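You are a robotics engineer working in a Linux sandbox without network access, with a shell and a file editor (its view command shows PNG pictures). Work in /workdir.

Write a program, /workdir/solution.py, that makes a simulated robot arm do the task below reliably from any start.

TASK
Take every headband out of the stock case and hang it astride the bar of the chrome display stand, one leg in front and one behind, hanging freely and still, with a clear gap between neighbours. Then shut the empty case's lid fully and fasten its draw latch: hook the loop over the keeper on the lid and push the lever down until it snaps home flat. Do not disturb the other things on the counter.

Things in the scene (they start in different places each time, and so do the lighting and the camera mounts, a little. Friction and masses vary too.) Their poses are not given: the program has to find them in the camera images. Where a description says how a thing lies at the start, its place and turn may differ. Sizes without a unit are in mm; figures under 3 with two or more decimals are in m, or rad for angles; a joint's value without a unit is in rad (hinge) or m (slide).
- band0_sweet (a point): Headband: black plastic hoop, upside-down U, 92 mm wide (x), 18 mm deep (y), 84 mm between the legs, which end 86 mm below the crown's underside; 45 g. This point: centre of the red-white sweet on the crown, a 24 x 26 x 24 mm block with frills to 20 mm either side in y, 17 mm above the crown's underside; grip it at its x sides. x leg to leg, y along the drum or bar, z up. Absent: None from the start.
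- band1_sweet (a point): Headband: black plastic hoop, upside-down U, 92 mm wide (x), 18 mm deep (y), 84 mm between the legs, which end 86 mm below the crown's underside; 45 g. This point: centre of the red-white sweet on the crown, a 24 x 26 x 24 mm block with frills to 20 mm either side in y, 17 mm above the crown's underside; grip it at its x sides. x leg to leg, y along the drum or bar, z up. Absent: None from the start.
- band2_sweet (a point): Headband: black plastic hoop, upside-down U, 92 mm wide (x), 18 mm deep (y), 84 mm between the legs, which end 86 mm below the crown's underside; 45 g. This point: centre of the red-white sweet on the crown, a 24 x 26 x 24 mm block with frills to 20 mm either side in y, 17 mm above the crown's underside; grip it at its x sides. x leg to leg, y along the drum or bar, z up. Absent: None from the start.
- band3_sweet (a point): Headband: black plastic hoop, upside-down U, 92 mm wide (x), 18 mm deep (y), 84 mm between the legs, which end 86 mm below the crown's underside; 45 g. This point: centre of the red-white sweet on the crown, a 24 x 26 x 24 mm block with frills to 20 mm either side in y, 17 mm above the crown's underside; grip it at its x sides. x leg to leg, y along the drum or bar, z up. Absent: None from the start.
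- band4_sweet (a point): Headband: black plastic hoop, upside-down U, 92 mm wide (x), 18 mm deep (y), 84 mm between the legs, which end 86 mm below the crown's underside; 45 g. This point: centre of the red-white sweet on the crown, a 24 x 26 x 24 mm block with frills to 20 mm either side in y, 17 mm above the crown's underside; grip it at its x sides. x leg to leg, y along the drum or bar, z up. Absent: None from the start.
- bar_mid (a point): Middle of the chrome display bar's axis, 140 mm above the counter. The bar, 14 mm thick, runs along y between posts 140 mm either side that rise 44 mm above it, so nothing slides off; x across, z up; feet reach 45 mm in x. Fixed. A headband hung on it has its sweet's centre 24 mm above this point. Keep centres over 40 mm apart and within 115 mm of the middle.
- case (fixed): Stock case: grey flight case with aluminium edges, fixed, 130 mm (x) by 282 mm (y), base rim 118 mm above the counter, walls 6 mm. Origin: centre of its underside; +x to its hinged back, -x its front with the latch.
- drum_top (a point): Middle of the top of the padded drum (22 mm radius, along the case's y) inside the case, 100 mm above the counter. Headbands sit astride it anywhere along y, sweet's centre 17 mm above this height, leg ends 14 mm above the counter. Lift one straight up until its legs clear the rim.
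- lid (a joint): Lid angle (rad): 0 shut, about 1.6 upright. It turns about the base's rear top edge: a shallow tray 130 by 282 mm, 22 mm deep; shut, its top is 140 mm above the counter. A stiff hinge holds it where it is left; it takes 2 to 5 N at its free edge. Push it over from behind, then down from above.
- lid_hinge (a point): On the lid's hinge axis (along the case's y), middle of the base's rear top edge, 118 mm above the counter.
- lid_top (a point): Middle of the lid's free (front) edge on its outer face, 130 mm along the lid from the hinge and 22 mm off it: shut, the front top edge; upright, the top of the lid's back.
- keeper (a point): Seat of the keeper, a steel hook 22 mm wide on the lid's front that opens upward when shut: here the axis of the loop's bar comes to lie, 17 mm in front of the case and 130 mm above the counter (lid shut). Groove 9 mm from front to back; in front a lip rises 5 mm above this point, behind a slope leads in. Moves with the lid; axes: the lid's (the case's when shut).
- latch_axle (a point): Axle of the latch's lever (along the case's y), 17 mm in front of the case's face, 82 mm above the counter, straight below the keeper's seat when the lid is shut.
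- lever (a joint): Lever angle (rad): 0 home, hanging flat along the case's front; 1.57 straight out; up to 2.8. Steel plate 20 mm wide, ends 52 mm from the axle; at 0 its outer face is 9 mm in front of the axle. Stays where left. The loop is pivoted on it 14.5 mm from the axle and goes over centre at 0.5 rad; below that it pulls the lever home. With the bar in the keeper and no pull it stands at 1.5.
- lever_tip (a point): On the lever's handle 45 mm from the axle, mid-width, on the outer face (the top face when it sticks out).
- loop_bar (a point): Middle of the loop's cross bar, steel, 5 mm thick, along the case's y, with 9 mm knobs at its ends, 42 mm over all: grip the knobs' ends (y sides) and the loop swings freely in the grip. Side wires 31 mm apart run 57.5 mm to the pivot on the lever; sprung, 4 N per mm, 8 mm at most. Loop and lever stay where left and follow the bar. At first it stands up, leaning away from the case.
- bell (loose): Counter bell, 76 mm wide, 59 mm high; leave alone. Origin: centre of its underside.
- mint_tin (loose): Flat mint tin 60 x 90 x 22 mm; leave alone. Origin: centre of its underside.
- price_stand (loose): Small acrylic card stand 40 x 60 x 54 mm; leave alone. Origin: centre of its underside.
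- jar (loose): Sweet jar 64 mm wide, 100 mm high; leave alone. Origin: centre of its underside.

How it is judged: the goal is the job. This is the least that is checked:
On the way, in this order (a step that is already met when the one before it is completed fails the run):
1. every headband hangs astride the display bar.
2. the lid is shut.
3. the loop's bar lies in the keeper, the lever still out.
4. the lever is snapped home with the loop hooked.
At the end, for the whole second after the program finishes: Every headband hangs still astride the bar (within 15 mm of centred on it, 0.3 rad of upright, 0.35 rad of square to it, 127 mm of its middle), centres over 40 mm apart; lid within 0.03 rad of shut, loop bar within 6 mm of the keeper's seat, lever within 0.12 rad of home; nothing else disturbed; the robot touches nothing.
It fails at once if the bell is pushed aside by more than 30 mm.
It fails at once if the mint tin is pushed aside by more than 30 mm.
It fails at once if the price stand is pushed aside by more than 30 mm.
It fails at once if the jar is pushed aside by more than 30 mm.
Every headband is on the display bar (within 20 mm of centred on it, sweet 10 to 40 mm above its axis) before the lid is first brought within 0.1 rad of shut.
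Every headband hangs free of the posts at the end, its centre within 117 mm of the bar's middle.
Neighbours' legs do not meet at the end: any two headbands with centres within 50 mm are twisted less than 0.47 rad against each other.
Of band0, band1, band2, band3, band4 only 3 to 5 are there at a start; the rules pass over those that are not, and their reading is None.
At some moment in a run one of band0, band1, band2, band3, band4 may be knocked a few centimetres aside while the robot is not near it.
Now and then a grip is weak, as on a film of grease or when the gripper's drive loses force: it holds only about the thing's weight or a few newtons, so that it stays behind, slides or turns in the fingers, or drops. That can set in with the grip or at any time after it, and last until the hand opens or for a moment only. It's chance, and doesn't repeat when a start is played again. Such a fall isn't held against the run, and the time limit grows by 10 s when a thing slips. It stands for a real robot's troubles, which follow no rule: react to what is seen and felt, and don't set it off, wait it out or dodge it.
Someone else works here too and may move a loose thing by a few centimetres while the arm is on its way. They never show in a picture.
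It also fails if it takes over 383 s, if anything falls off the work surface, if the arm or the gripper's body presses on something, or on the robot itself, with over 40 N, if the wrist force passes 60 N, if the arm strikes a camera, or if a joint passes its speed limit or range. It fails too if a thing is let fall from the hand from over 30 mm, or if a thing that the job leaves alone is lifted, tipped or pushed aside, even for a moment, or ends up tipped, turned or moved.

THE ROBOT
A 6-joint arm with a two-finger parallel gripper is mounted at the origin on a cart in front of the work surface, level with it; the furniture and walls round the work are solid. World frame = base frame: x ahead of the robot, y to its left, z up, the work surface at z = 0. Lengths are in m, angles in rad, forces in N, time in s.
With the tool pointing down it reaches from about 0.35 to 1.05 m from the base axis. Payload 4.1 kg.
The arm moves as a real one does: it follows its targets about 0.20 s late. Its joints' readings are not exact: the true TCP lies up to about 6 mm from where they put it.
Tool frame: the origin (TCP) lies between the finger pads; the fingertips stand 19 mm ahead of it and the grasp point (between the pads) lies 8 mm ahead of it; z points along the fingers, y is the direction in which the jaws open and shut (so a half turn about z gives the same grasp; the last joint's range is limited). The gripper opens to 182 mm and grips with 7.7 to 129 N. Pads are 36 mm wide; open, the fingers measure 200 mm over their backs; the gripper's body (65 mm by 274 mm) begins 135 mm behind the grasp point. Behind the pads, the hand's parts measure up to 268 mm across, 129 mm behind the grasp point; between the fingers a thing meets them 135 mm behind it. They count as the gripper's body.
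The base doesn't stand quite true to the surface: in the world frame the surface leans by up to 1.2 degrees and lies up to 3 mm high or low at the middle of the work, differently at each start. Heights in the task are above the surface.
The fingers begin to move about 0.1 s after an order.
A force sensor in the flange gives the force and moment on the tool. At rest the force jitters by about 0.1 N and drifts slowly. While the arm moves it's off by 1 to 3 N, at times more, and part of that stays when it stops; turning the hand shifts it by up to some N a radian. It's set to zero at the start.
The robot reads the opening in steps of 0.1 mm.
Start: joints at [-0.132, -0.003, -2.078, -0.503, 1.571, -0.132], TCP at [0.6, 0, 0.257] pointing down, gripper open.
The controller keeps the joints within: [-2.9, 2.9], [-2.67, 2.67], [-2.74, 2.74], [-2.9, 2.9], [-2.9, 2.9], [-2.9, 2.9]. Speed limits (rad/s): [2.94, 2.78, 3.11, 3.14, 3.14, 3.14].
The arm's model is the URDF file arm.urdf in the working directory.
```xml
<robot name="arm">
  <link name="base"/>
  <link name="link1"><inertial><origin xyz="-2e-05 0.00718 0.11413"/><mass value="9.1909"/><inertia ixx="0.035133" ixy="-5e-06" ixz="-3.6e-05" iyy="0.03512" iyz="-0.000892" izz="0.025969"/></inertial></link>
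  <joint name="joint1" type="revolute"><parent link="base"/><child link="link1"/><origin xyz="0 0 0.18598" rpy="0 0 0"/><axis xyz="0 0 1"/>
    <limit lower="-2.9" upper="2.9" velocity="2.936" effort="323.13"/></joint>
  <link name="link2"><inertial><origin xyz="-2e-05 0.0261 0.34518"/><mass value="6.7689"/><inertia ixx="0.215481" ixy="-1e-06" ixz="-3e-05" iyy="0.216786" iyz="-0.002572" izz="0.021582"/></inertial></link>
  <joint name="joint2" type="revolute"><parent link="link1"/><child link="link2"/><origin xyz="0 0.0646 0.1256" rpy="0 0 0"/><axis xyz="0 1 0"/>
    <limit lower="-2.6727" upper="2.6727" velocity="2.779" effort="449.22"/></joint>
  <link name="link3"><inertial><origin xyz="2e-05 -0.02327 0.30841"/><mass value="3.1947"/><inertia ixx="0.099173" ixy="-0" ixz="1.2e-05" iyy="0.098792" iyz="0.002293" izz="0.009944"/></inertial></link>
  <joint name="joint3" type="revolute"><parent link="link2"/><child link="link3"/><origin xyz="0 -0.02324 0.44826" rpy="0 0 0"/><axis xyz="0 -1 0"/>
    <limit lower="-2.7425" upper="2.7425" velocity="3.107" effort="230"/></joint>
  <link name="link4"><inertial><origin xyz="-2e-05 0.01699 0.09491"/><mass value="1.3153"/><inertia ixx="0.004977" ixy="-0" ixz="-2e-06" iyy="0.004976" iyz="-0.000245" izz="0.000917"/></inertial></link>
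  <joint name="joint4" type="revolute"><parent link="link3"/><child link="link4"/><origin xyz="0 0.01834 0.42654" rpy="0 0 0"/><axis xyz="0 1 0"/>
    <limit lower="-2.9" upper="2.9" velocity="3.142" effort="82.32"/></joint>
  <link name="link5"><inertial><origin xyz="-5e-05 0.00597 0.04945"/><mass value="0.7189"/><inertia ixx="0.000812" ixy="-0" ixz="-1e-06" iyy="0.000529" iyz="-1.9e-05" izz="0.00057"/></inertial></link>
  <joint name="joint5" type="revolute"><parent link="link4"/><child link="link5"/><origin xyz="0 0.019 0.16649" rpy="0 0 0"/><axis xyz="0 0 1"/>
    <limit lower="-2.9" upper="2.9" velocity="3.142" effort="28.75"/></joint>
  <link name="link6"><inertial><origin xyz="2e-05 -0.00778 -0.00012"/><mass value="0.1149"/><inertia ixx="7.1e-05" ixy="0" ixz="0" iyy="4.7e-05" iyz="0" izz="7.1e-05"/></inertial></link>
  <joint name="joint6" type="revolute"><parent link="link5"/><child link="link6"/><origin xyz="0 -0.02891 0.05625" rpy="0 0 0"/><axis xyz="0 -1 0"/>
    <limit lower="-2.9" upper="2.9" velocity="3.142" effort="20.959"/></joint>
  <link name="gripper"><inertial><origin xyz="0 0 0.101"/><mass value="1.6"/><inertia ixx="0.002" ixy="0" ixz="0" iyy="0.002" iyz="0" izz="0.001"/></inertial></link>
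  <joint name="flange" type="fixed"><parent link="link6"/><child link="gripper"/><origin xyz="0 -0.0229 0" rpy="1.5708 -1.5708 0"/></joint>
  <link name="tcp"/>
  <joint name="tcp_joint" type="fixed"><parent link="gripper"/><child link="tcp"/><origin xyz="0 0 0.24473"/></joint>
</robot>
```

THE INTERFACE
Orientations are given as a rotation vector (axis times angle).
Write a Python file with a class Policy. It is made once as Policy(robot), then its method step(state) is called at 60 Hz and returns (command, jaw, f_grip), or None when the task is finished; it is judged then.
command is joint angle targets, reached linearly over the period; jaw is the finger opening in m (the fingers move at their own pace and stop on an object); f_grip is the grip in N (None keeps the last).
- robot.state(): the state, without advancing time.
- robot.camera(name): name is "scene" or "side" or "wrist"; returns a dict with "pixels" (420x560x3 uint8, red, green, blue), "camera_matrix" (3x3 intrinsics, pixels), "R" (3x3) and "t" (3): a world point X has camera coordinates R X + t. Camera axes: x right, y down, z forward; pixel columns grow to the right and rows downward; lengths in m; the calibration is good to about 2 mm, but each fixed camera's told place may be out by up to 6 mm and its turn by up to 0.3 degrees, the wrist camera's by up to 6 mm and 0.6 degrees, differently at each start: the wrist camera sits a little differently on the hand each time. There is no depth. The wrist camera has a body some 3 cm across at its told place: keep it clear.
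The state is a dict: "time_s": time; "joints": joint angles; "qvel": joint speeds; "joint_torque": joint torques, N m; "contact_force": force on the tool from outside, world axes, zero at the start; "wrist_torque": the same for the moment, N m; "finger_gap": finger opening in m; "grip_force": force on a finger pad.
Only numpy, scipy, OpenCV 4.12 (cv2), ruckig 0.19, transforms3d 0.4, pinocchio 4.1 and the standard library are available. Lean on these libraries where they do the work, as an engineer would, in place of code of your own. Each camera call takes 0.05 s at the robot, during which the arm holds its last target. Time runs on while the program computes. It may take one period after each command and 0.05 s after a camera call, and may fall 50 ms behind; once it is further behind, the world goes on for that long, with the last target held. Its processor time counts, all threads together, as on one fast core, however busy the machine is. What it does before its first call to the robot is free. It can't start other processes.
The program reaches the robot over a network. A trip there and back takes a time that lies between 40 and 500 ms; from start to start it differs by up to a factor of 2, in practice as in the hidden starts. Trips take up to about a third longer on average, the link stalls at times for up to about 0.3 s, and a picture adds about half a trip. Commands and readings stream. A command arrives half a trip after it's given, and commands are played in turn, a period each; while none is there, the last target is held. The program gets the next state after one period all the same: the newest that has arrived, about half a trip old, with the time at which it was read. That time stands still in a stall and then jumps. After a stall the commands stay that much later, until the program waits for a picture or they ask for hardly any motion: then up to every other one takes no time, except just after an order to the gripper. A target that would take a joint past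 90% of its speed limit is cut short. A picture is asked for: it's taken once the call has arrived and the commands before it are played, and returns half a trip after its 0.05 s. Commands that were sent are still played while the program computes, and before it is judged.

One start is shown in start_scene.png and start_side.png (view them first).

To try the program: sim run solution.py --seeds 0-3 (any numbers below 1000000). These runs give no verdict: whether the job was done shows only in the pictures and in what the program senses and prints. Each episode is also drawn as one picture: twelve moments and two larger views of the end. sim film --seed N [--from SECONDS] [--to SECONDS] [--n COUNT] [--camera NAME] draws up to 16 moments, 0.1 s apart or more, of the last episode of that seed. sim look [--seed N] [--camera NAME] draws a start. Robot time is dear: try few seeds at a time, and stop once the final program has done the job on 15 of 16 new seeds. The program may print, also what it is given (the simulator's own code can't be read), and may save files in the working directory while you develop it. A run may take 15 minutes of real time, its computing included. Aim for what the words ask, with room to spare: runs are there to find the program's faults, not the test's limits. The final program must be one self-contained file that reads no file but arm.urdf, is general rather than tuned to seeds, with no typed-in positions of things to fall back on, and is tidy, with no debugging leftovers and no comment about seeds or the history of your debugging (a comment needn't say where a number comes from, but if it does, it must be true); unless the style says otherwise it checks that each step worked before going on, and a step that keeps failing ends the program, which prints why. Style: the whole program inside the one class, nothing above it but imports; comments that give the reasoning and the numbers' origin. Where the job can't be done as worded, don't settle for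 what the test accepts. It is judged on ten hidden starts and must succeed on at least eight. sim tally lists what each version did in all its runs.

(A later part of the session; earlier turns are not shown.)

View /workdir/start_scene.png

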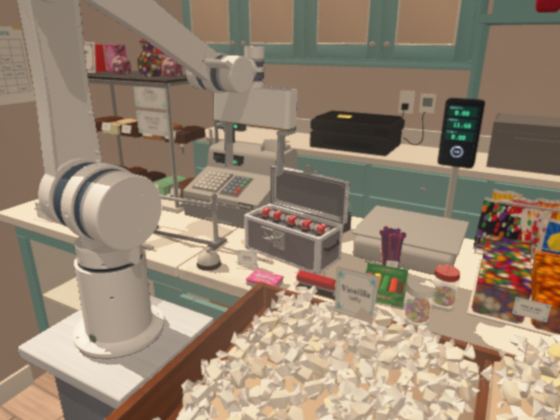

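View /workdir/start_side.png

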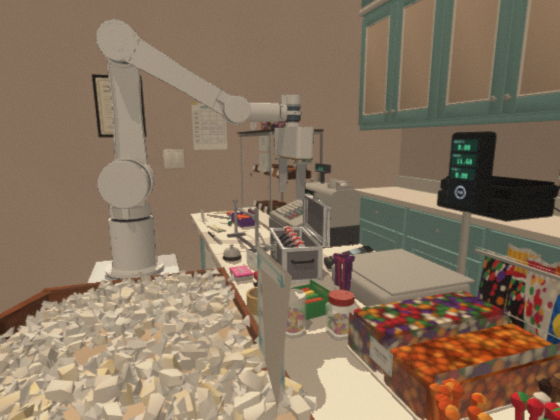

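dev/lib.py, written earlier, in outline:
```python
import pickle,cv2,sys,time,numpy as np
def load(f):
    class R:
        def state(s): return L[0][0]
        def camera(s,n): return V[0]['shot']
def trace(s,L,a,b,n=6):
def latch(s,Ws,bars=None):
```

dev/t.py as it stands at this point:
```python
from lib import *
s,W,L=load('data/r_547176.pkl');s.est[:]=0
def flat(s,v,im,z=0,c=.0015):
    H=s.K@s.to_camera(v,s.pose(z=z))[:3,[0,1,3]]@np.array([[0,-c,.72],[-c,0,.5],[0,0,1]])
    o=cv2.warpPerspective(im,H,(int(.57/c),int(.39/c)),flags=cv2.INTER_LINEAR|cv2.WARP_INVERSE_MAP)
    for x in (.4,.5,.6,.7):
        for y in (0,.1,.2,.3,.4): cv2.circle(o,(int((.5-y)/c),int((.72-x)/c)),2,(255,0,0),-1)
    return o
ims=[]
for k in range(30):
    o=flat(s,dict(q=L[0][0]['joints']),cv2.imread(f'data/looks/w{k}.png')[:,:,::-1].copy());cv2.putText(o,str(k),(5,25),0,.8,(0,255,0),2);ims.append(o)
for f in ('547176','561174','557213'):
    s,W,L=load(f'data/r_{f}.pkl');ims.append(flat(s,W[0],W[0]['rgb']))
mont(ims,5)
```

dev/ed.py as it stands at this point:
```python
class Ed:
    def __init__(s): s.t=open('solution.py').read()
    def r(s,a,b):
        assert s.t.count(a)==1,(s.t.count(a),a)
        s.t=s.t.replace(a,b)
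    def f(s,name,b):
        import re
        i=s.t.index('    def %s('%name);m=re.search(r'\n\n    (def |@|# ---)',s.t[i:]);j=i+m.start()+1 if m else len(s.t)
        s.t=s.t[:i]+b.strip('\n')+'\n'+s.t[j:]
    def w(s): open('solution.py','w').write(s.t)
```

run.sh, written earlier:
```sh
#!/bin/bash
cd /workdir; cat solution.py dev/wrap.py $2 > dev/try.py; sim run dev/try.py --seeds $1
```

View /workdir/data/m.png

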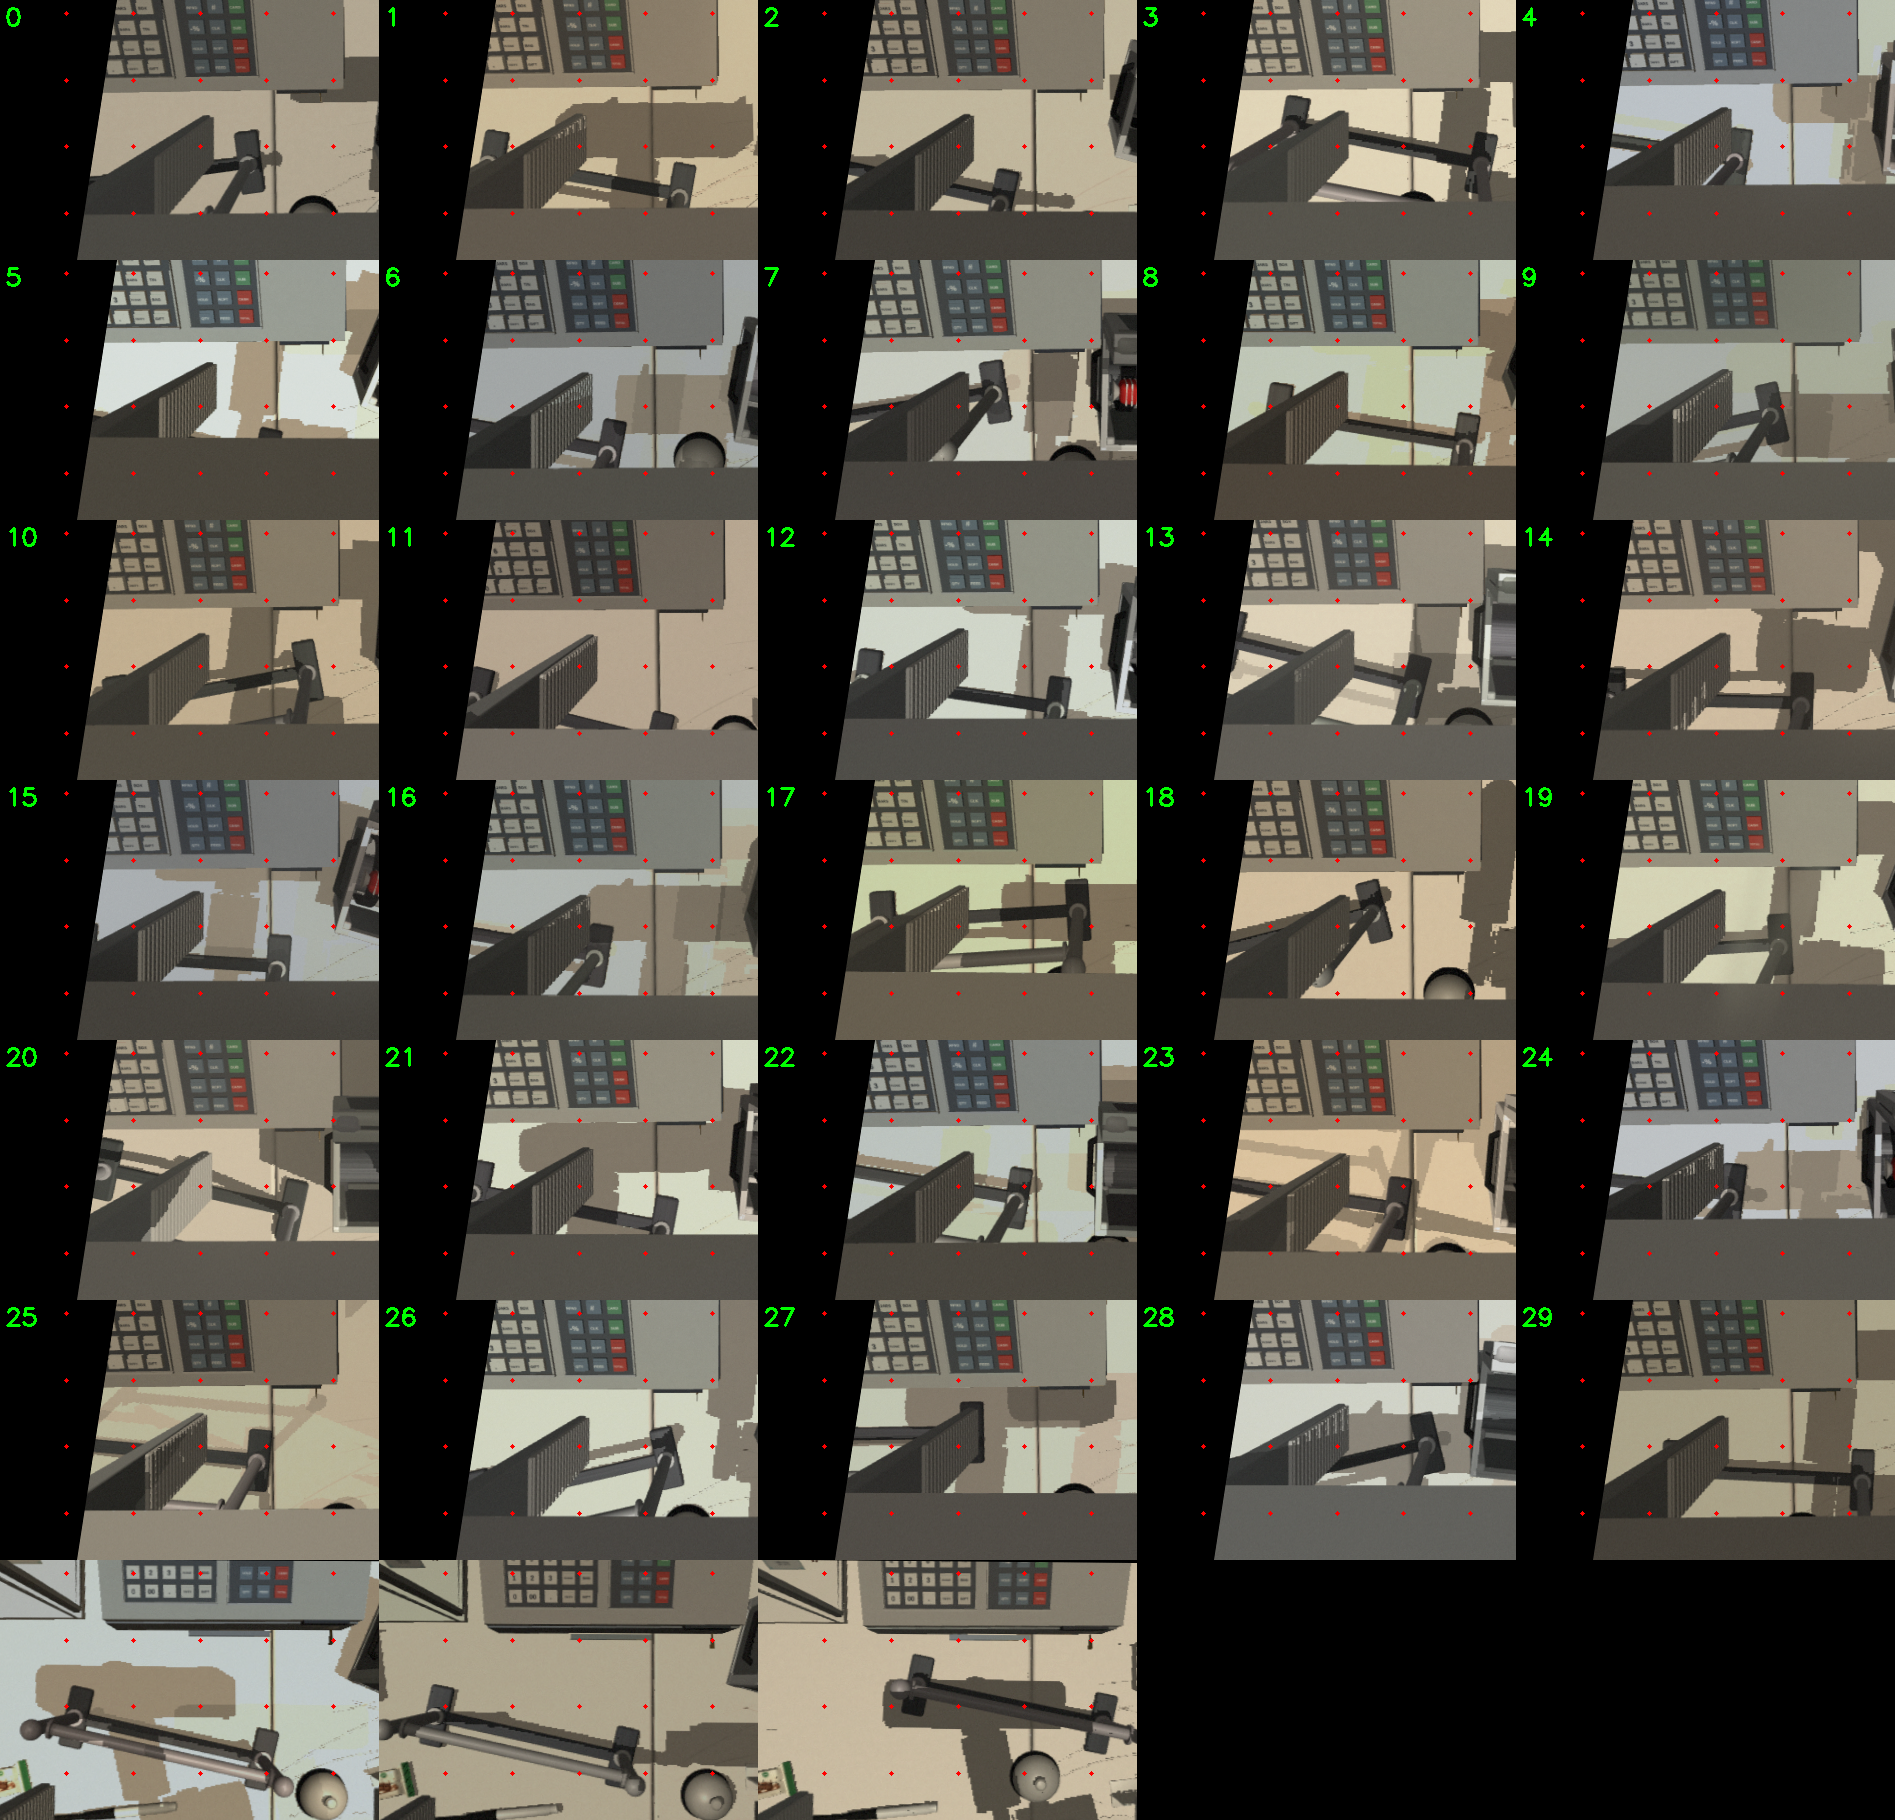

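```bash
cd /workdir; cat > dev/t.py <<'E'
from lib import *
for f in ('547176','561174','557213'):
  s,W,L=load(f'data/r_{f}.pkl');W=W[:8];full=s.case_edges()
  s.est[:]=0;c=s.search(W[:3],full);st=s.search(W[:3],s.stand_edges());print(np.array(c)*1e3,np.array(s.search(W[:3],full[4:]))*1e3)
  for name,ed in (('inner',full[4:]),('inner58',s.outline(0,.118,.0585,.1345,-1))):
    s.case_edges=lambda:ed
    for k in range(2):
        s.est=np.zeros(22);s.est[s.CASE]=c;s.est[s.STAND]=st
        if k: s.est[14:]+=np.random.normal(0,.003,8)
        s.fit(W[:3],(10,6));seen=s.fit(W,(8,6,4,3,2));print(name,s.est*1e3,np.array(seen))
    print('  sweets',np.array([s.apply(np.linalg.inv(s.case),p) for p in s.triangulate(W) if s.astride(p,s.case,.117)]).ravel()*1e3,s.lid_angle(W,np.arange(1.2,2.2,.005)))
  for v in W[1:6]:
    o=[]
    for e in full:
        p,u,n=s.match_edges(v,s.CASE,s.sample([e],.01),2.5);T=s.to_camera(v,s.CASE)
        o.append(np.median(((u-s.project(T,p))*n).sum(1)*s.apply(T,p)[:,2]/.396) if len(p)>4 else np.nan)
    print('     ',np.array(o),np.linalg.inv(T)[:3,3]*1e3)
E
OPENBLAS_NUM_THREADS=1 python3 dev/t.py
```

```text
[ 551.5 -182.2    0.  -410. ] [ 550.3 -185.     0.  -410. ]
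inner [  -0.9    5.9    1.1   -2.3    0.2    3.1   -0.     2.    -2.6    0.3    6.3    4.5   -4.1   13.5  545.5 -178.9   -5.4 -400.3  453.   244.9    4.7 -222.4] [4.8 3.5]
inner [  -0.9    5.9    1.1   -2.3    0.2    3.1   -0.     2.    -2.6    0.3    6.3    4.5   -4.2   13.5  545.6 -178.9   -5.3 -400.4  453.1  244.9    4.8 -222.3] [4.8 3.5]
  sweets [   0.2   49.8  118.1    0.3  110.4  118.9   -1.1 -101.9  117.7   -0.2  -48.9  117.8   -0.2   -1.1  117.8] 1.524999999999993
inner58 [  -0.8    6.1    1.1   -2.2   -0.2    3.9   -0.     1.9   -2.7    2.4    5.1    4.9   -4.3   12.5  544.2 -178.8   -4.  -401.6  452.2  243.9    4.6 -223.3] [5.  3.6]
inner58 [  -0.8    6.1    1.1   -2.2   -0.2    3.9   -0.     1.9   -2.7    2.4    5.1    4.9   -4.3   12.4  544.2 -178.8   -4.  -401.6  452.2  243.9    4.6 -223.3] [5.  3.6]
  sweets [   0.4   49.4  117.5    0.5  109.8  118.3   -0.8 -102.   116.7    0.1  -49.   116.9    0.    -1.3  116.8] 1.524999999999993
      [ nan -1.3  0.  -0.6 -0.1  0.8  0.4  0.7] [-45.4 187.4 644.4]
      [ nan  1.1  0.2 -0.8 -0.8  0.7 -0.1  1. ] [  6.6  14.2 647. ]
      [ nan -1.   0.2 -0.5  0.6  0.9  0.2  0.7] [  1.7 -37.8 543.1]
      [ nan  0.5 -0.2  0.4 -1.8  0.4  0.6  0.7] [-121.5  -11.   509.7]
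      [ nan  1.1 -0.5  0.6 -1.9  0.8  0.8  0.5] [  0.5  11.9 544.5]
[ 564.6 -180.6    0.  -260. ] [ 561.7 -179.8    0.  -260. ]
inner [   0.5   -3.6    0.6   -2.5   -4.    -0.2   -0.     3.    -4.8   -1.4    4.1    6.    -6.7   15.6  562.7 -173.6   -8.  -263.8  457.8  274.4    3.2 -221.8] [4.6 3.4]
inner [   0.5   -3.7    0.6   -2.5   -4.    -0.5   -0.     3.    -4.9   -1.5    4.1    6.    -6.5   14.9  562.6 -173.8   -8.1 -263.8  457.7  274.3    3.2 -221.7] [4.6 3.4]
  sweets [  -0.6  111.8  121.1   -0.7 -104.5  120.9    0.9    2.2  121.3] 1.6349999999999907
inner58 [   0.4   -2.9    0.6   -2.8   -3.9    3.1   -0.     1.9   -3.2    3.1    3.9    5.9   -7.    11.2  562.  -173.    -3.2 -264.3  457.3  274.5    3.2 -220. ] [5.  3.5]
inner58 [   0.4   -2.9    0.6   -2.8   -3.9    3.1   -0.     2.    -3.2    3.1    3.9    5.9   -7.    11.3  562.  -173.    -3.2 -264.3  457.4  274.4    3.3 -220.2] [5.  3.5]
  sweets [  -0.3  110.7  118.1   -0.2 -105.3  116.9    1.3    1.4  117.5] 1.624999999999991
      [-0.7  1.1 -0.2 -0.1 -0.2  0.9  0.4  1.3] [-24.3 182.4 641.8]
      [-0.6 -1.5  0.1 -0.6 -0.5  0.7 -0.3  1. ] [  3.6   3.5 644.2]
      [ nan -0.1  0.2  0.4 -1.2  1.  -0.1  0.7] [ -0.7 -34.5 550.2]
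      [-1.4  0.7  nan  0.6 -1.4  0.7  0.2  0.7] [-114.1   -1.3  519. ]
      [-1.2  1.   1.1 -0.7 -1.6  0.9  0.6  0.6] [  0.3  33.1 549.9]
[ 562.6 -214.7    0.    10. ] [ 559.6 -214.7    0.    10. ]
inner [  -0.4    0.9    5.     3.7    5.6    5.2   -0.     3.1   -2.7    3.3    3.9    6.6  -21.5    4.4  558.2 -213.    -4.2    4.9  505.1  123.4   -2.2 -204.4] [4.4 3.9]
inner [  -0.4    0.9    5.     3.7    5.6    5.2   -0.     3.    -2.7    3.3    3.9    6.6  -21.5    4.4  558.2 -213.    -4.2    4.9  505.1  123.4   -2.2 -204.4] [4.4 3.9]
  sweets [   1.   101.3  118.8    0.    53.3  119.1    0.5    5.2  117.6   -0.3 -102.3  118.     0.9  -47.6  118.1] 1.624999999999991
inner58 [  -0.3    0.8    5.     3.8    5.4    4.8   -0.     3.    -3.5    3.7    2.8    7.4  -19.9    0.7  556.7 -213.4   -3.4    1.8  504.2  122.8   -2.5 -204.8] [4.9 3.8]
inner58 [  -0.3    0.8    5.     3.8    5.4    4.8   -0.     3.    -3.5    3.7    2.8    7.4  -19.9    0.7  556.7 -213.4   -3.3    1.8  504.2  122.8   -2.5 -204.8] [4.9 3.8]
  sweets [   1.   100.8  118.5    0.1   52.9  118.8    0.7    5.   116.9    0.1 -102.3  117.     1.2  -47.7  117.3] 1.619999999999991
      [ 0.5 -0.9  0.1  0.2  0.6  1.   0.2  1.1] [ 33.7 216.4 638.9]
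      [-0.6 -1.2  0.1  0.3  0.2  1.   0.1  2. ] [ 13.5  36.4 639.6]
      [-0.7 -1.  -1.   0.   0.3  1.2 -0.5  1. ] [  0.6 -30.3 544.2]
      [-0.5  0.8 -0.7  0.7 -0.3  0.5  0.1  0.7] [-116.4   -1.   512.1]
      [-0.7  1.1 -0.5  0.2 -0.7  0.7  0.5  1.6] [  0.4  28.  544. ]
```

```bash
cd /workdir; cat > dev/t.py <<'E'
from lib import *
np.set_printoptions(precision=2)
for f in ('547176','561174','557213'):
  s,W,L=load(f'data/r_{f}.pkl');full=s.case_edges();s.case_edges=lambda:s.outline(0,.118,.058,.1345,-1)
  s.fit(W[:8],(8,6,4,3,2));W=W[:22]
  Q=np.array([l[1] for l in L]);T=np.array([l[0]['time_s'] for l in L]);D=np.zeros_like(Q)
  for i in range(1,len(Q)): D[i]=np.clip(D[i-1]+(Q[i]-Q[i-1])/.001,-1,1)
  M=[]
  for v in W:
    v['d']=D[np.searchsorted(T,v['t'])-1]
    for part,sm in ((s.CASE,s.sample(s.case_edges(),.012)),(s.STAND,s.sample(s.stand_edges(),.012)),(s.MOUNT,s.sample(s.pad_edges(v['gap']),.005))):
        m=s.match_edges(v,part,sm,3)
        if len(m[0])>8 and (part is not s.MOUNT or v['gap']>.08): M.append((v,part,*m))
  def res(x):
    e=x[:22];o=[]
    for v,part,p,u,n in M:
        p=p.copy()
        if part is s.CASE: p[:,:2]*=1+x[28:30]/(.058,.1345)
        if part is s.STAND:
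            ft=p[:,2]<.05;p[ft,0]*=1+x[30]/.045;c=np.sign(p[ft,1])*.14;p[ft,1]=c+(p[ft,1]-c)*(1+x[31]/.0175);p[ft,2]+=x[32]
        g=pin.computeGeneralizedGravity(s.model,s.data,v['q'])
        w=s.project(s.to_camera(dict(q=v['q']+v['d']*x[22:28]+np.r_[0,x[36:39]*g[1:4]/(30,30,6),0,0]),part,e),p)-s.K[:2,2]
        w=w*(1+x[33]*(w**2).sum(1)/396**2)[:,None]+s.K[:2,2]+x[34:36]*1e3
        o.append(((w-u)*n).sum(1))
    return np.concatenate(o)
  for name,idx in (('base',[]),('geom',range(28,33)),('geom+back',range(22,33)),('+k1',range(22,34)),('+sag',range(22,39))):
    sg=np.r_[s.SPREAD,[.002]*6,[.002]*5,.05,.0005,.0005,[.003]*3];fr=np.r_[np.arange(22),list(idx)].astype(int);x=np.r_[s.est,np.zeros(17)]
    def c(z):
        x[fr]=z;r=res(x);return np.r_[np.sign(r)*.5*np.sqrt(np.log1p((r/.5)**2)),z/sg[fr]]
    r=least_squares(c,x[fr].copy(),x_scale=.003,max_nfev=15);x[fr]=r.x
    print(name,round(r.cost,1),(x[:22]*1e3).round(1),'\n       ',x[22:]*1e3)
E
OPENBLAS_NUM_THREADS=1 python3 dev/t.py
```

```text
base 130.3 [  -1.     5.9    1.2   -3.     0.5    3.3   -0.     2.2   -1.9    5.2    0.5   10.5   -3.4   12.2  541.5 -181.4   -1.8 -406.8  451.4  240.7    3.5 -229.9] 
        [0. 0. 0. 0. 0. 0. 0. 0. 0. 0. 0. 0. 0. 0. 0. 0. 0.]
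geom 105.2 [  -1.1    5.8    1.2   -3.     0.6    3.1   -0.     1.7   -1.2    4.7    0.7   10.4   -2.3   18.1  542.1 -181.3   -2.2 -406.3  452.   241.     6.  -230.2] 
        [ 0.    0.    0.    0.    0.    0.    0.13  0.68  0.25 -0.13 -3.67  0.    0.    0.    0.    0.    0.  ]
geom+back 103.9 [  -1.1    5.8    1.2   -3.1    0.9    3.1   -0.     2.1   -1.3    4.4    1.3    9.9   -2.1   18.4  542.2 -181.    -2.4 -405.7  452.   241.3    5.9 -229.8] 
        [-0.11 -0.08 -0.05  0.05  0.13  0.14  0.14  0.69  0.24 -0.13 -3.68  0.    0.    0.    0.    0.    0.  ]
+k1 103.6 [  -1.1    5.8    1.1   -3.     0.9    3.1   -0.     2.4   -1.2    4.4    1.    10.    -1.8   18.4  542.1 -181.2   -2.6 -405.8  452.   241.1    5.8 -229.9] 
        [-0.12 -0.09 -0.05  0.03  0.1   0.1   0.14  0.69  0.24 -0.13 -3.78  1.61  0.    0.    0.    0.    0.  ]
+sag 102.0 [  -1.1    5.9    1.1   -3.     0.4    3.2   -0.     1.5   -0.3    1.2    0.6   10.4   -2.5   18.   542.  -181.4   -2.2 -406.4  452.1  240.8    5.7 -230.5] 
        [-0.08 -0.08 -0.05  0.04  0.08  0.13  0.12  0.65  0.24 -0.14 -3.61  1.6  -0.16 -0.01 -0.26 -1.17 -2.89]
base 122.2 [   0.4   -3.2    0.6   -2.4   -4.     2.4   -0.     1.5   -2.6    4.2   -0.5    9.6  -11.2    9.3  561.  -176.1   -0.8 -268.9  457.9  271.6    2.3 -225.8] 
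        [0. 0. 0. 0. 0. 0. 0. 0. 0. 0. 0. 0. 0. 0. 0. 0. 0.]
geom 110.5 [   0.4   -3.2    0.6   -2.3   -3.9    2.4   -0.     2.6   -1.3    4.1   -1.1   10.   -10.6   13.   561.4 -176.6   -1.2 -269.3  458.6  271.3    3.4 -226.6] 
        [ 0.    0.    0.    0.    0.    0.    0.    0.62  0.12 -0.19 -1.79  0.    0.    0.    0.    0.    0.  ]
geom+back 109.3 [   0.4   -3.3    0.5   -2.2   -3.9    2.2   -0.     1.8   -1.8    4.2   -1.     9.8  -10.8   12.7  561.2 -176.5   -0.9 -269.1  458.4  271.2    3.8 -226.5] 
        [-0.03  0.42  0.02  0.13  0.06 -0.   -0.05  0.52  0.1  -0.17 -1.84  0.    0.    0.    0.    0.    0.  ]
+k1 108.7 [   0.4   -3.2    0.4   -2.2   -3.9    2.4   -0.     2.3   -1.9    4.3   -1.3    9.7  -10.1   11.8  560.9 -176.6   -1.2 -269.1  458.2  271.     3.3 -226.5] 
        [-0.05  0.44  0.05  0.12  0.04 -0.04 -0.07  0.46  0.1  -0.2  -1.95  4.41  0.    0.    0.    0.    0.  ]
+sag 106.3 [   0.4   -3.2    0.3   -2.1   -4.1    2.8   -0.     0.7   -1.5    1.4   -1.4    9.9  -10.6   11.9  560.8 -176.6   -1.1 -269.4  458.2  270.9    3.1 -226.8] 
        [-0.05 -0.08 -0.02  0.04  0.05 -0.21 -0.07  0.48  0.12 -0.2  -1.63  5.02 -0.08 -0.18 -2.08 -0.66 -2.64]
base 130.6 [  -0.     0.9    4.9    4.1    4.3    5.4    0.     3.2   -2.3    4.7    0.     9.3  -21.3    0.8  556.5 -214.9   -2.    -0.9  504.7  121.7   -3.4 -207.8] 
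        [0. 0. 0. 0. 0. 0. 0. 0. 0. 0. 0. 0. 0. 0. 0. 0. 0.]
geom 110.6 [   0.1    1.     5.     4.4    4.     5.6   -0.     1.5   -1.7    4.7   -0.7    9.7  -20.     6.5  556.9 -215.3   -1.8   -1.3  505.3  121.4   -0.4 -209.2] 
        [ 0.    0.    0.    0.    0.    0.    0.04  0.61  0.16 -0.28 -3.69  0.    0.    0.    0.    0.    0.  ]
geom+back 109.6 [   0.1    1.     4.9    4.4    4.     5.9   -0.     1.8   -1.5    5.3   -0.4    9.5  -19.5    6.2  556.8 -215.1   -1.9   -1.2  505.1  121.7   -0.6 -208.8] 
        [ 0.2  -0.13  0.04 -0.1   0.03  0.08  0.04  0.62  0.17 -0.28 -3.66  0.    0.    0.    0.    0.    0.  ]
+k1 109.6 [   0.1    1.     5.     4.4    4.     5.9   -0.     1.8   -1.5    5.3   -0.4    9.5  -19.5    6.1  556.8 -215.1   -1.9   -1.2  505.1  121.7   -0.6 -208.8] 
        [ 0.2  -0.13  0.04 -0.1   0.03  0.08  0.04  0.62  0.17 -0.28 -3.66 -0.14  0.    0.    0.    0.    0.  ]
+sag 107.6 [   0.1    1.1    4.9    4.4    3.6    6.3   -0.     0.6   -0.6    2.5   -0.6    9.7  -19.9    5.7  556.7 -215.2   -1.4   -1.6  505.2  121.7   -0.6 -209.1] 
        [ 0.23 -0.09  0.17 -0.03  0.03  0.06  0.03  0.59  0.18 -0.27 -3.36  0.92 -0.06 -0.09 -0.77 -0.15 -3.68]
```

```bash
cd /workdir; cat > dev/e.py <<'E'
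from ed import *
e=Ed()
e.r("self.outline(0, .118, .066, .142, 0) + self.outline(0, .118, .059, .135, -1)","self.outline(0, .118, .058, .135, -1)")
e.r("self.outline(-.14, .008, .045, .0175, -1) + self.outline(.14, .008, .045, .0175, -1)","self.outline(-.14, .005, .045, .0173, -1) + self.outline(.14, .005, .045, .0173, -1)")
e.r("    BAND_GAP = .05\n","    BAND_GAP = .046\n    KEEP_OUT = ((.62, .355, .8), (.607, -.025, .2))\n")
e.f('reachable','''
    def intrusion(self, T):
        hand = [(x, y, z) for x in (-.0325, .0325) for y in np.linspace(-.137, .137, 15) for z in (-self.BODY, -.23)]
        hand += [(x, y, self.TIP) for x in (-self.PAD, self.PAD) for y in (-.035, .035)]
        p = self.apply(T, hand + [self.told_mount[:3, 3] + (.02, y, 0) for y in (-.02, .02)])
        return max(((p - corner) * (1, 1, -1)).min(1).max() for corner in self.KEEP_OUT)

    def reachable(self, *poses):
        for T in poses:
            q = self.solve(T) if self.intrusion(T) < 0 else None
            if q is None or np.any(np.abs(q) > self.model.upperPositionLimit - .05) or abs(q[4] - np.pi / 2) > 1.2:
                return False
        return True
''')
e.f('aimed','''
    def aimed(self, frame, point, distance, yaw=0., lean=0.):
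        for d in distance + np.arange(0, .2, .02):
            T = self.hand(frame, point, yaw, lean, self.apply(self.told_mount, (0, -.15 * d, d)))
            while self.intrusion(T) > -.005:
                T[0, 3] -= .005
            if self.reachable(T):
                break
        return T
''')
e.f('travel','''
    def travel(self, T, speed=.3):
        q = self.solve(T)
        if q is None:
            raise self.Failed("a pose is out of the arm's reach")
        spin = q[5] - self.q[5] if abs(q[5] - self.q[5]) > 2. else 0.
        straight, length, angle = self.line(self.target, T @ self.pose(yaw=-spin))
        for detour in np.arange(0, .2, .02):
            def path(s):
                return self.pose(-detour * np.sin(np.pi * s)) @ straight(s) @ self.pose(yaw=s * spin)
            if max(self.intrusion(path(s)) + .015 * np.sin(np.pi * s) for s in np.linspace(.05, .95, 15)) < 0:
                break
        yield from self.follow(path, max(np.hypot(length, 3 * detour), .22 * max(angle, abs(spin))) / speed)
''')
e.r("""    def follow(self, path, duration, limit=None, ramp=.5, rest=None):
        rest = np.array(self.state["contact_force"]) if rest is None else rest
        for s in self.progress(duration, ramp):
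""","""    def follow(self, path, duration, limit=None, ramp=.5, rest=None, hold=0.):
        rest = np.array(self.state["contact_force"]) if rest is None else rest
        for s in self.progress(duration, ramp) + [1.] * round(hold * self.RATE):
""")
e.r("def move(self, T, speed=.3, limit=None, rest=None):","def move(self, T, speed, limit=None, rest=None, hold=0.):")
e.r(".5 if speed > .1 else .3, rest))",".5 if speed > .1 else .3, rest, hold))")
e.f('settle','''
    def settle(self, least=.55):
        yield from self.wait(least)
        for _ in range(round(1.2 * self.RATE)):
            if self.line(self.target, self.reached)[1] < .001 and np.abs(self.state["joints"] - self.q).max() < .0015:
                break
            yield
''')
e.f('ease','''
    def approach(self, T, speed, limit):
        arrived = yield from self.move(T, speed, limit, hold=.55)
        yield from self.settle(.05)
        return arrived

    def take_up(self, T):
        path, length, _ = self.line(self.target, T)
        yield from self.move(path(min(1., .0025 / (length + 1e-9))), .05)
        yield from self.settle()
''')
e.r("""            if len(gaps) > 20 and np.ptp(gaps[-20:]) < .0003 and (self.state["grip_force"] > force / 3 or gaps[-1] < .002):""",
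"""            if gaps[-1] < gaps[0] - .003 and np.ptp(gaps[-20:]) < .0003 and (self.state["grip_force"] > force / 3 or gaps[-1] < .002):""")
e.r("""self.move(grip, .03, 6))):
            return False
        yield from self.settle()
""","""self.approach(grip, .025, 6))):
            return False
""")
e.r("""        if not ((yield from self.ease(self.raised(grip, .012), .04, 20))""","""        yield from self.take_up(self.raised(grip, .012))
        if not ((yield from self.move(self.raised(grip, .012), .04, 20))""")
e.r("""        if (yield from self.ease(grip, .04, 6)):
            yield from self.settle()
""","""        yield from self.take_up(grip)
        if (yield from self.approach(grip, .03, 6)):
""")
e.r("""                    yield from self.ease(holder(0, .0485), .006, 12)
                yield from self.settle()
""","""                    yield from self.take_up(holder(0, .0485))
                    yield from self.approach(holder(0, .0485), .006, 12)
""")
e.r("""        yield from self.ease(self.raised(self.pose(*self.case[:3, 0] * -.005) @ self.target, .03), .06)
""","""        away = self.raised(self.pose(*self.case[:3, 0] * -.005) @ self.target, .03)
        yield from self.take_up(away)
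        yield from self.move(away, .06)
""")
e.r("((-.0325, -.07, -self.BODY), (.0325, .07, .006 - self.BODY))","((-.0325, -.07, -self.BODY), (.0325, self.BAND_GAP / 2 + .047, -.107))")
e.f('plan_release','''
    def on_bar(self, y, lean=0.):
        return self.stand @ self.pose(-.001 * lean, y, .14, pitch=-lean) @ self.pose(z=self.ON_BAR - .14)

    def plan_release(self, held, y):
        points = self.obstacles()
        grips = [self.pose(yaw=yaw) @ np.linalg.inv(held) for yaw in (0, np.pi)]
        grips.sort(key=lambda grip: self.line(self.target, self.on_bar(y) @ grip)[2])
        for height, lean, grip in product(np.arange(.0015, .021, .003), np.arange(0, .51, .05), grips):
            T = self.raised(self.on_bar(y, lean) @ grip, height)
            if self.clearance(T, points) > .001 and self.reachable(T, self.raised(T, .14)):
                return T, lean
        raise self.Failed("no room on the bar for the headband in the hand")

    def lifted_off(self, T, lean, height):
        return self.pose(*self.stand[:3, 0] * -.5 * lean * height) @ self.raised(T, height)
''')
e.r("above = self.raised(self.pose(*self.stand[:3, 1] * -.025) @ self.plan_release(held, slot), .145)","above = self.pose(*self.stand[:3, 1] * -.025) @ self.lifted_off(*self.plan_release(held, slot), .145)")
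e.r("""        T = self.raised(self.plan_release(held, slot), sag)
        yield from self.travel(self.raised(T, .135), .15)
        if not (yield from self.move(self.raised(T, .015), .12, 10)):""","""        T, lean = self.plan_release(held, slot)
        print("  release lean", lean)
        yield from self.travel(self.lifted_off(T, lean, .135 + sag), .15)
        if not (yield from self.move(self.lifted_off(T, lean, .015 + sag), .12, 10)):""")
e.r("yield from self.move(T, .02, 4)","yield from self.approach(self.lifted_off(T, lean, sag), .02, 4)")
e.f('release','''
    def release(self):
        for self.jaw in np.linspace(self.state["finger_gap"], self.BAND_GAP, 30):
            yield
        yield from self.open_to(self.BAND_GAP)
        yield from self.move(self.raised(self.target @ self.pose(z=-.02), .015), .06)
''')
e.r("""                T = self.stand @ self.pose(0, goals[k], self.ON_BAR) @ np.linalg.inv(bands[k]) @ grip
                for waypoint in (self.raised(grip, .006), self.raised(T, .006), self.raised(T, .001)):
                    yield from self.move(waypoint, .03, 10)
""","""                T, _ = self.plan_release(self.in_hand(bands[k], grip), goals[k])
                for waypoint in (self.raised(grip, .008), self.raised(T, .007), T):
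                    yield from self.approach(waypoint, .025, 15)
""")
e.r("""            print("Moving a headband that hangs out of place")
""","""            print("Moving a headband that hangs out of place")
            yield from self.travel(self.raised(grip, .08))
""")
e.r("""    def carry_to_bar(self, band, grip):
        held = np.linalg.inv(grip) @ band
""","""    @staticmethod
    def in_hand(band, grip):
        held = np.linalg.inv(grip) @ band
""")
e.r("""held[:3, :3]
        depth =""","""held[:3, :3]
        return held

    def carry_to_bar(self, band, grip):
        held = self.in_hand(band, grip)
        depth =""")
e.r("np.arange(-.3, .31, .03)","np.arange(-.45, .46, .03)")
e.r("[:120]","[:200]")
e.r("""            views = []
            for x in (.09, 0):
                views.append((yield from self.look(self.aimed(self.stand, (x, 0, self.ON_BAR), .42, self.ACROSS))))
""","""            above, views = self.aimed(self.stand, (0, 0, self.ON_BAR), .42, self.ACROSS), []
            for x in (-.07, 0):
                views.append((yield from self.look(self.pose(*self.stand[:3, 0] * x) @ above)))
""")
e.r("""        self.stock = self.sweets_along(view, self.case, self.ON_DRUM)
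        return self.stock""","""        self.stock = self.sweets_along(view, self.case, self.ON_DRUM)
        self.lid = self.lid_angle([view], self.lid + np.arange(-.3, .3, .005))
        print("lid at", self.lid)
        return self.stock""")
e.r("""                mishaps += 1
""","""                mishaps, self.stock = mishaps + 1, []
""")
e.r("import cv2\n","from itertools import product\n\nimport cv2\n")
e.r("""        if min(seen) < 1.5:
""","""        heights = [self.apply(np.linalg.inv(self.case), p)[2] for p in self.triangulate(views[1:6])
                   if self.astride(p, self.case, self.ON_DRUM)]
        print(np.array(heights))
        if min(seen) < 1.5 or not heights:
""")
e.r("(self.stand, (0, 0, .1), .44, 0, -.35)","(self.stand, (0, 0, .1), .44, 0, -.15)")
e.r("(self.stand, (0, 0, .1), .44, self.ACROSS, .15)","(self.stand, (0, 0, .1), .46, self.ACROSS, .25)")
e.w()
E
python3 dev/e.py; cat > dev/t.py <<'E'
from lib import *
for f in ('547176','561174','557213'):
    s,W,L=load(f'data/r_{f}.pkl')
    s.est[:]=0;s.est[s.CASE]=s.search(W[:3],s.case_edges());s.est[s.STAND]=s.search(W[:3],s.stand_edges())
    s.fit(W[:3],(10,6))
    for V,r in ((W[:8],(8,6,4,3,2)),(W[:22],(3,2))):
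        seen=s.fit(V,r);print(s.est*1e3,np.array(seen))
        print('    ',[s.fk(s.solve(T)-s.est[s.JOINTS])[:3,3]*1e3 for T in (s.hand(s.case,s.SEAT),s.hand(s.case,(0,.1,.13),1.57),s.hand(s.stand,(0,.1,.17),1.57),s.hand(s.stand,(0,-.1,.17),1.57))])
E
OPENBLAS_NUM_THREADS=1 python3 dev/t.py; dev/run.sh 4-5
```

```text
[  -0.9    5.9    1.3   -2.     0.3    3.4    0.     1.3   -2.1    5.1    1.8    7.7   -0.6   16.9  541.5 -180.5   -2.1 -404.7  451.2  241.4    6.1 -227.8] [5.4 3.8]
     [array([ 468.5, -152.3,  131.2]), array([583.6, -92.2, 132.4]), array([476.5, 336.8, 180.7]), array([431.4, 141. , 177.2])]
[  -0.9    5.8    1.2   -2.6    0.3    3.2    0.     1.5   -1.3    5.1    0.2   10.3   -3.3   16.5  541.9 -181.5   -1.6 -406.8  452.   240.6    5.7 -230.4] [14.2 11.2]
     [array([ 468.4, -152.5,  131.1]), array([583.5, -92.7, 132.7]), array([476.5, 336.2, 180.1]), array([431. , 140.7, 176.5])]
[   0.3   -3.     0.7   -2.7   -3.6    3.    -0.     0.9   -1.9    5.2    0.9    8.5   -3.9   12.9  560.6 -175.    -0.9 -266.8  457.7  272.4    5.9 -223.6] [5.5 3.6]
     [array([ 483.5, -156.6,  131.5]), array([589.2, -81.3, 133. ]), array([481.7, 368.9, 180. ]), array([437.6, 173. , 177.2])]
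[   0.2   -3.3    0.7   -2.7   -3.3    2.3   -0.     1.1   -2.     4.5   -0.8   10.2   -9.4   13.5  561.  -176.2   -0.7 -269.   458.3  271.4    4.6 -225.8] [11.   6.5]
     [array([ 483.3, -157.3,  131.3]), array([589.1, -82.1, 133.5]), array([481.3, 368. , 178.8]), array([436.9, 172.4, 175.7])]
[   0.1    1.     5.     4.4    3.9    5.6   -0.     2.5   -2.5    4.5    0.7    8.6  -19.     5.1  556.5 -214.2   -2.5   -0.1  504.7  122.4   -1.2 -207.6] [5.5 4.4]
     [array([ 474.8, -216.9,  129.4]), array([ 557.1, -116.2,  131.6]), array([525.2, 220. , 173.4]), array([484. ,  23.1, 171.4])]
[   0.1    0.8    4.9    4.8    4.     5.4   -0.     2.    -1.6    4.7   -0.5    9.4  -20.3    5.8  556.9 -215.1   -1.7   -1.2  505.3  121.5   -1.  -209.2] [10.1  7.9]
     [array([ 474.6, -217.2,  129.5]), array([ 557. , -116.7,  131.8]), array([525.1, 219.2, 173.1]), array([483.7,  22.5, 170.9])]
seed 4: ran (70.81 s, 1.93 s of it while the program computed)
  peaks (forces smoothed over 0.04 s; joint_speed as a share of its limit): {'wrist_N': 28.47, 'joint_speed': 0.52}
  printed:
    [0.1178 0.1186 0.1192 0.1195]
    4 headbands in the case, lid at 1.59 rad [np.float64(5.234375), np.float64(3.380952380952381)]
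    case 28 [0.0001 0.1054 0.117 ] 0.03 3
      grip [ 0.06   -0.     -0.9982 -0.0007 -0.      0.0117]
      in hand 41 0.023976 [ 0.0063  0.0114  0.416   0.416  -0.09  ]
      release lean 0.30000000000000004
      hung 0.09 [array([-0.0091,  0.0898,  0.164 ])]
    case 52 [0.0003 0.0577 0.117 ] -0.02 2
      grip [ 0.06   -0.     -0.9982 -0.0007  0.      0.0117]
      in hand 66 0.024531 [ 0.0072  0.0065  0.4381  0.4381 -0.03  ]
      release lean 0.0
    Stopped: the headband met something on its way down to the bar
    PEAKS [(31.8, 67.7167, 'hang_all/transfer/carry_to_bar/move'), (29.4, 68.025, 'hang_all/transfer/carry_to_bar/move')]
    data/r_557183.pkl [   1.     4.    -1.7    9.    -0.2    6.6   -0.     0.9   -2.3    4.5    0.6    9.3    8.4   -4.2  557.4 -183.1    1.9 -103.9  506.6  306.5    1.3 -166.1]
seed 5: ran (245.42 s, 3.29 s of it while the program computed)
  peaks (forces smoothed over 0.04 s; joint_speed as a share of its limit): {'wrist_N': 22.31, 'joint_speed': 0.48}; upsets: ['band4 knocked at 58.0 s']
  printed:
    [0.1172 0.1173 0.1173 0.1176 0.1179]
    5 headbands in the case, lid at 1.52 rad [np.float64(5.390625), np.float64(3.630952380952381)]
    case 28 [0.0005 0.1095 0.117 ] 0.02 3
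      grip [ 0.1494  0.     -0.9888 -0.0019  0.      0.0127]
      in hand 42 0.025197 [ 0.0086  0.0085  0.8897  0.8897 -0.06  ]
      release lean 0.0
      hung 0.1 [array([-0.0034,  0.0995,  0.164 ])]
    case 53 [0.0002 0.0496 0.117 ] -0.02 3
      grip [ 0.1494 -0.     -0.9888 -0.0019 -0.      0.0127]
      in hand 66 0.025086 [ 0.0082  0.0081  0.8448  0.8448 -0.06  ]
      release lean 0.0
      hung 0.03599999999999999 [array([-0.0044,  0.0355,  0.164 ])]
    case 78 [ 0.     -0.0005  0.117 ] -0.02 2
      grip [ 0.2667 -0.     -0.9638 -0.0038 -0.      0.0137]
      in hand 92 0.024753 [ 0.0087  0.0108  0.8353  0.8353 -0.06  ]
      release lean 0.0
      hung -0.012 [array([-0.0034, -0.0117,  0.164 ])]
    case 103 [ 0.0001 -0.0481  0.117 ] 0.02 1
      grip [ 0.1494  0.     -0.9888 -0.0019 -0.004   0.0127]
      in hand 118 0.025197 [0.0088 0.0094 0.7859 0.7859 0.    ]
      release lean 0.0
      hung -0.05800000000000001 [array([-0.0034, -0.0577,  0.164 ])]
    case 129 [-0.0011 -0.1006  0.117 ] -0.02 0
      grip [ 0.1494 -0.     -0.9888 -0.0019  0.      0.0127]
      in hand 142 0.024975 [ 0.0087  0.0092  0.8188  0.8188 -0.06  ]
      release lean 0.0
      hung -0.10400000000000001 [array([-0.0038, -0.1038,  0.164 ])]
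    bar 154 [-0.0055 -0.0031 -0.0034 -0.0027 -0.0023] [ 0.0837  0.0356 -0.0117 -0.058  -0.1039] [ 0.08  0.   -0.01 -0.02  0.  ] [-0.0055 -0.003  -0.0034 -0.0028 -0.0021]
    lid at 1.3549999999999933
    lid True True 0.14048035859816388
    loop 182 [-0.1215  0.      0.1288] 0.408971627553304 1.7440892724676365
      side -0.0003115656353278101 0.041847
    loop 207 [-0.0825  0.      0.1303] 0.23278570175170898 1.4797299993927582
    lever True -0.000765904199777484
    loop 237 [-0.0845  0.      0.1305] 0.24545229805840385 1.4681587603275914
    bar 243 [-0.0055 -0.0032 -0.0033 -0.0026 -0.0027] [ 0.0836  0.0356 -0.0119 -0.0579 -0.1039] [ 0.09  0.   -0.01 -0.02 -0.02] [-0.0052 -0.003  -0.0036 -0.0025 -0.0028]
    Done: headbands hung, lid shut, latch fastened
    PEAKS [(22.7, 171.175, 'shut_lid/press/move/follow'), (22.8, 172.7583, 'shut_lid/move/follow/glide'), (12.0, 223.1917, 'fasten_latch/push_lever/press/move'), (11.9, 225.1083, 'fasten_latch/push_lever/move/follow')]
    data/r_541180.pkl [  -0.9    5.9    1.3   -2.2    0.3    3.3    0.     0.9   -2.2    4.9    1.9    7.6   -0.8   15.8  541.7 -180.5   -1.6 -404.5  451.3  241.6    5.9 -227.5]
seed 4 drawn, picture: /workdir/pics/film_12_4.png
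seed 5 drawn, picture: /workdir/pics/film_12_5.png
2 run
```

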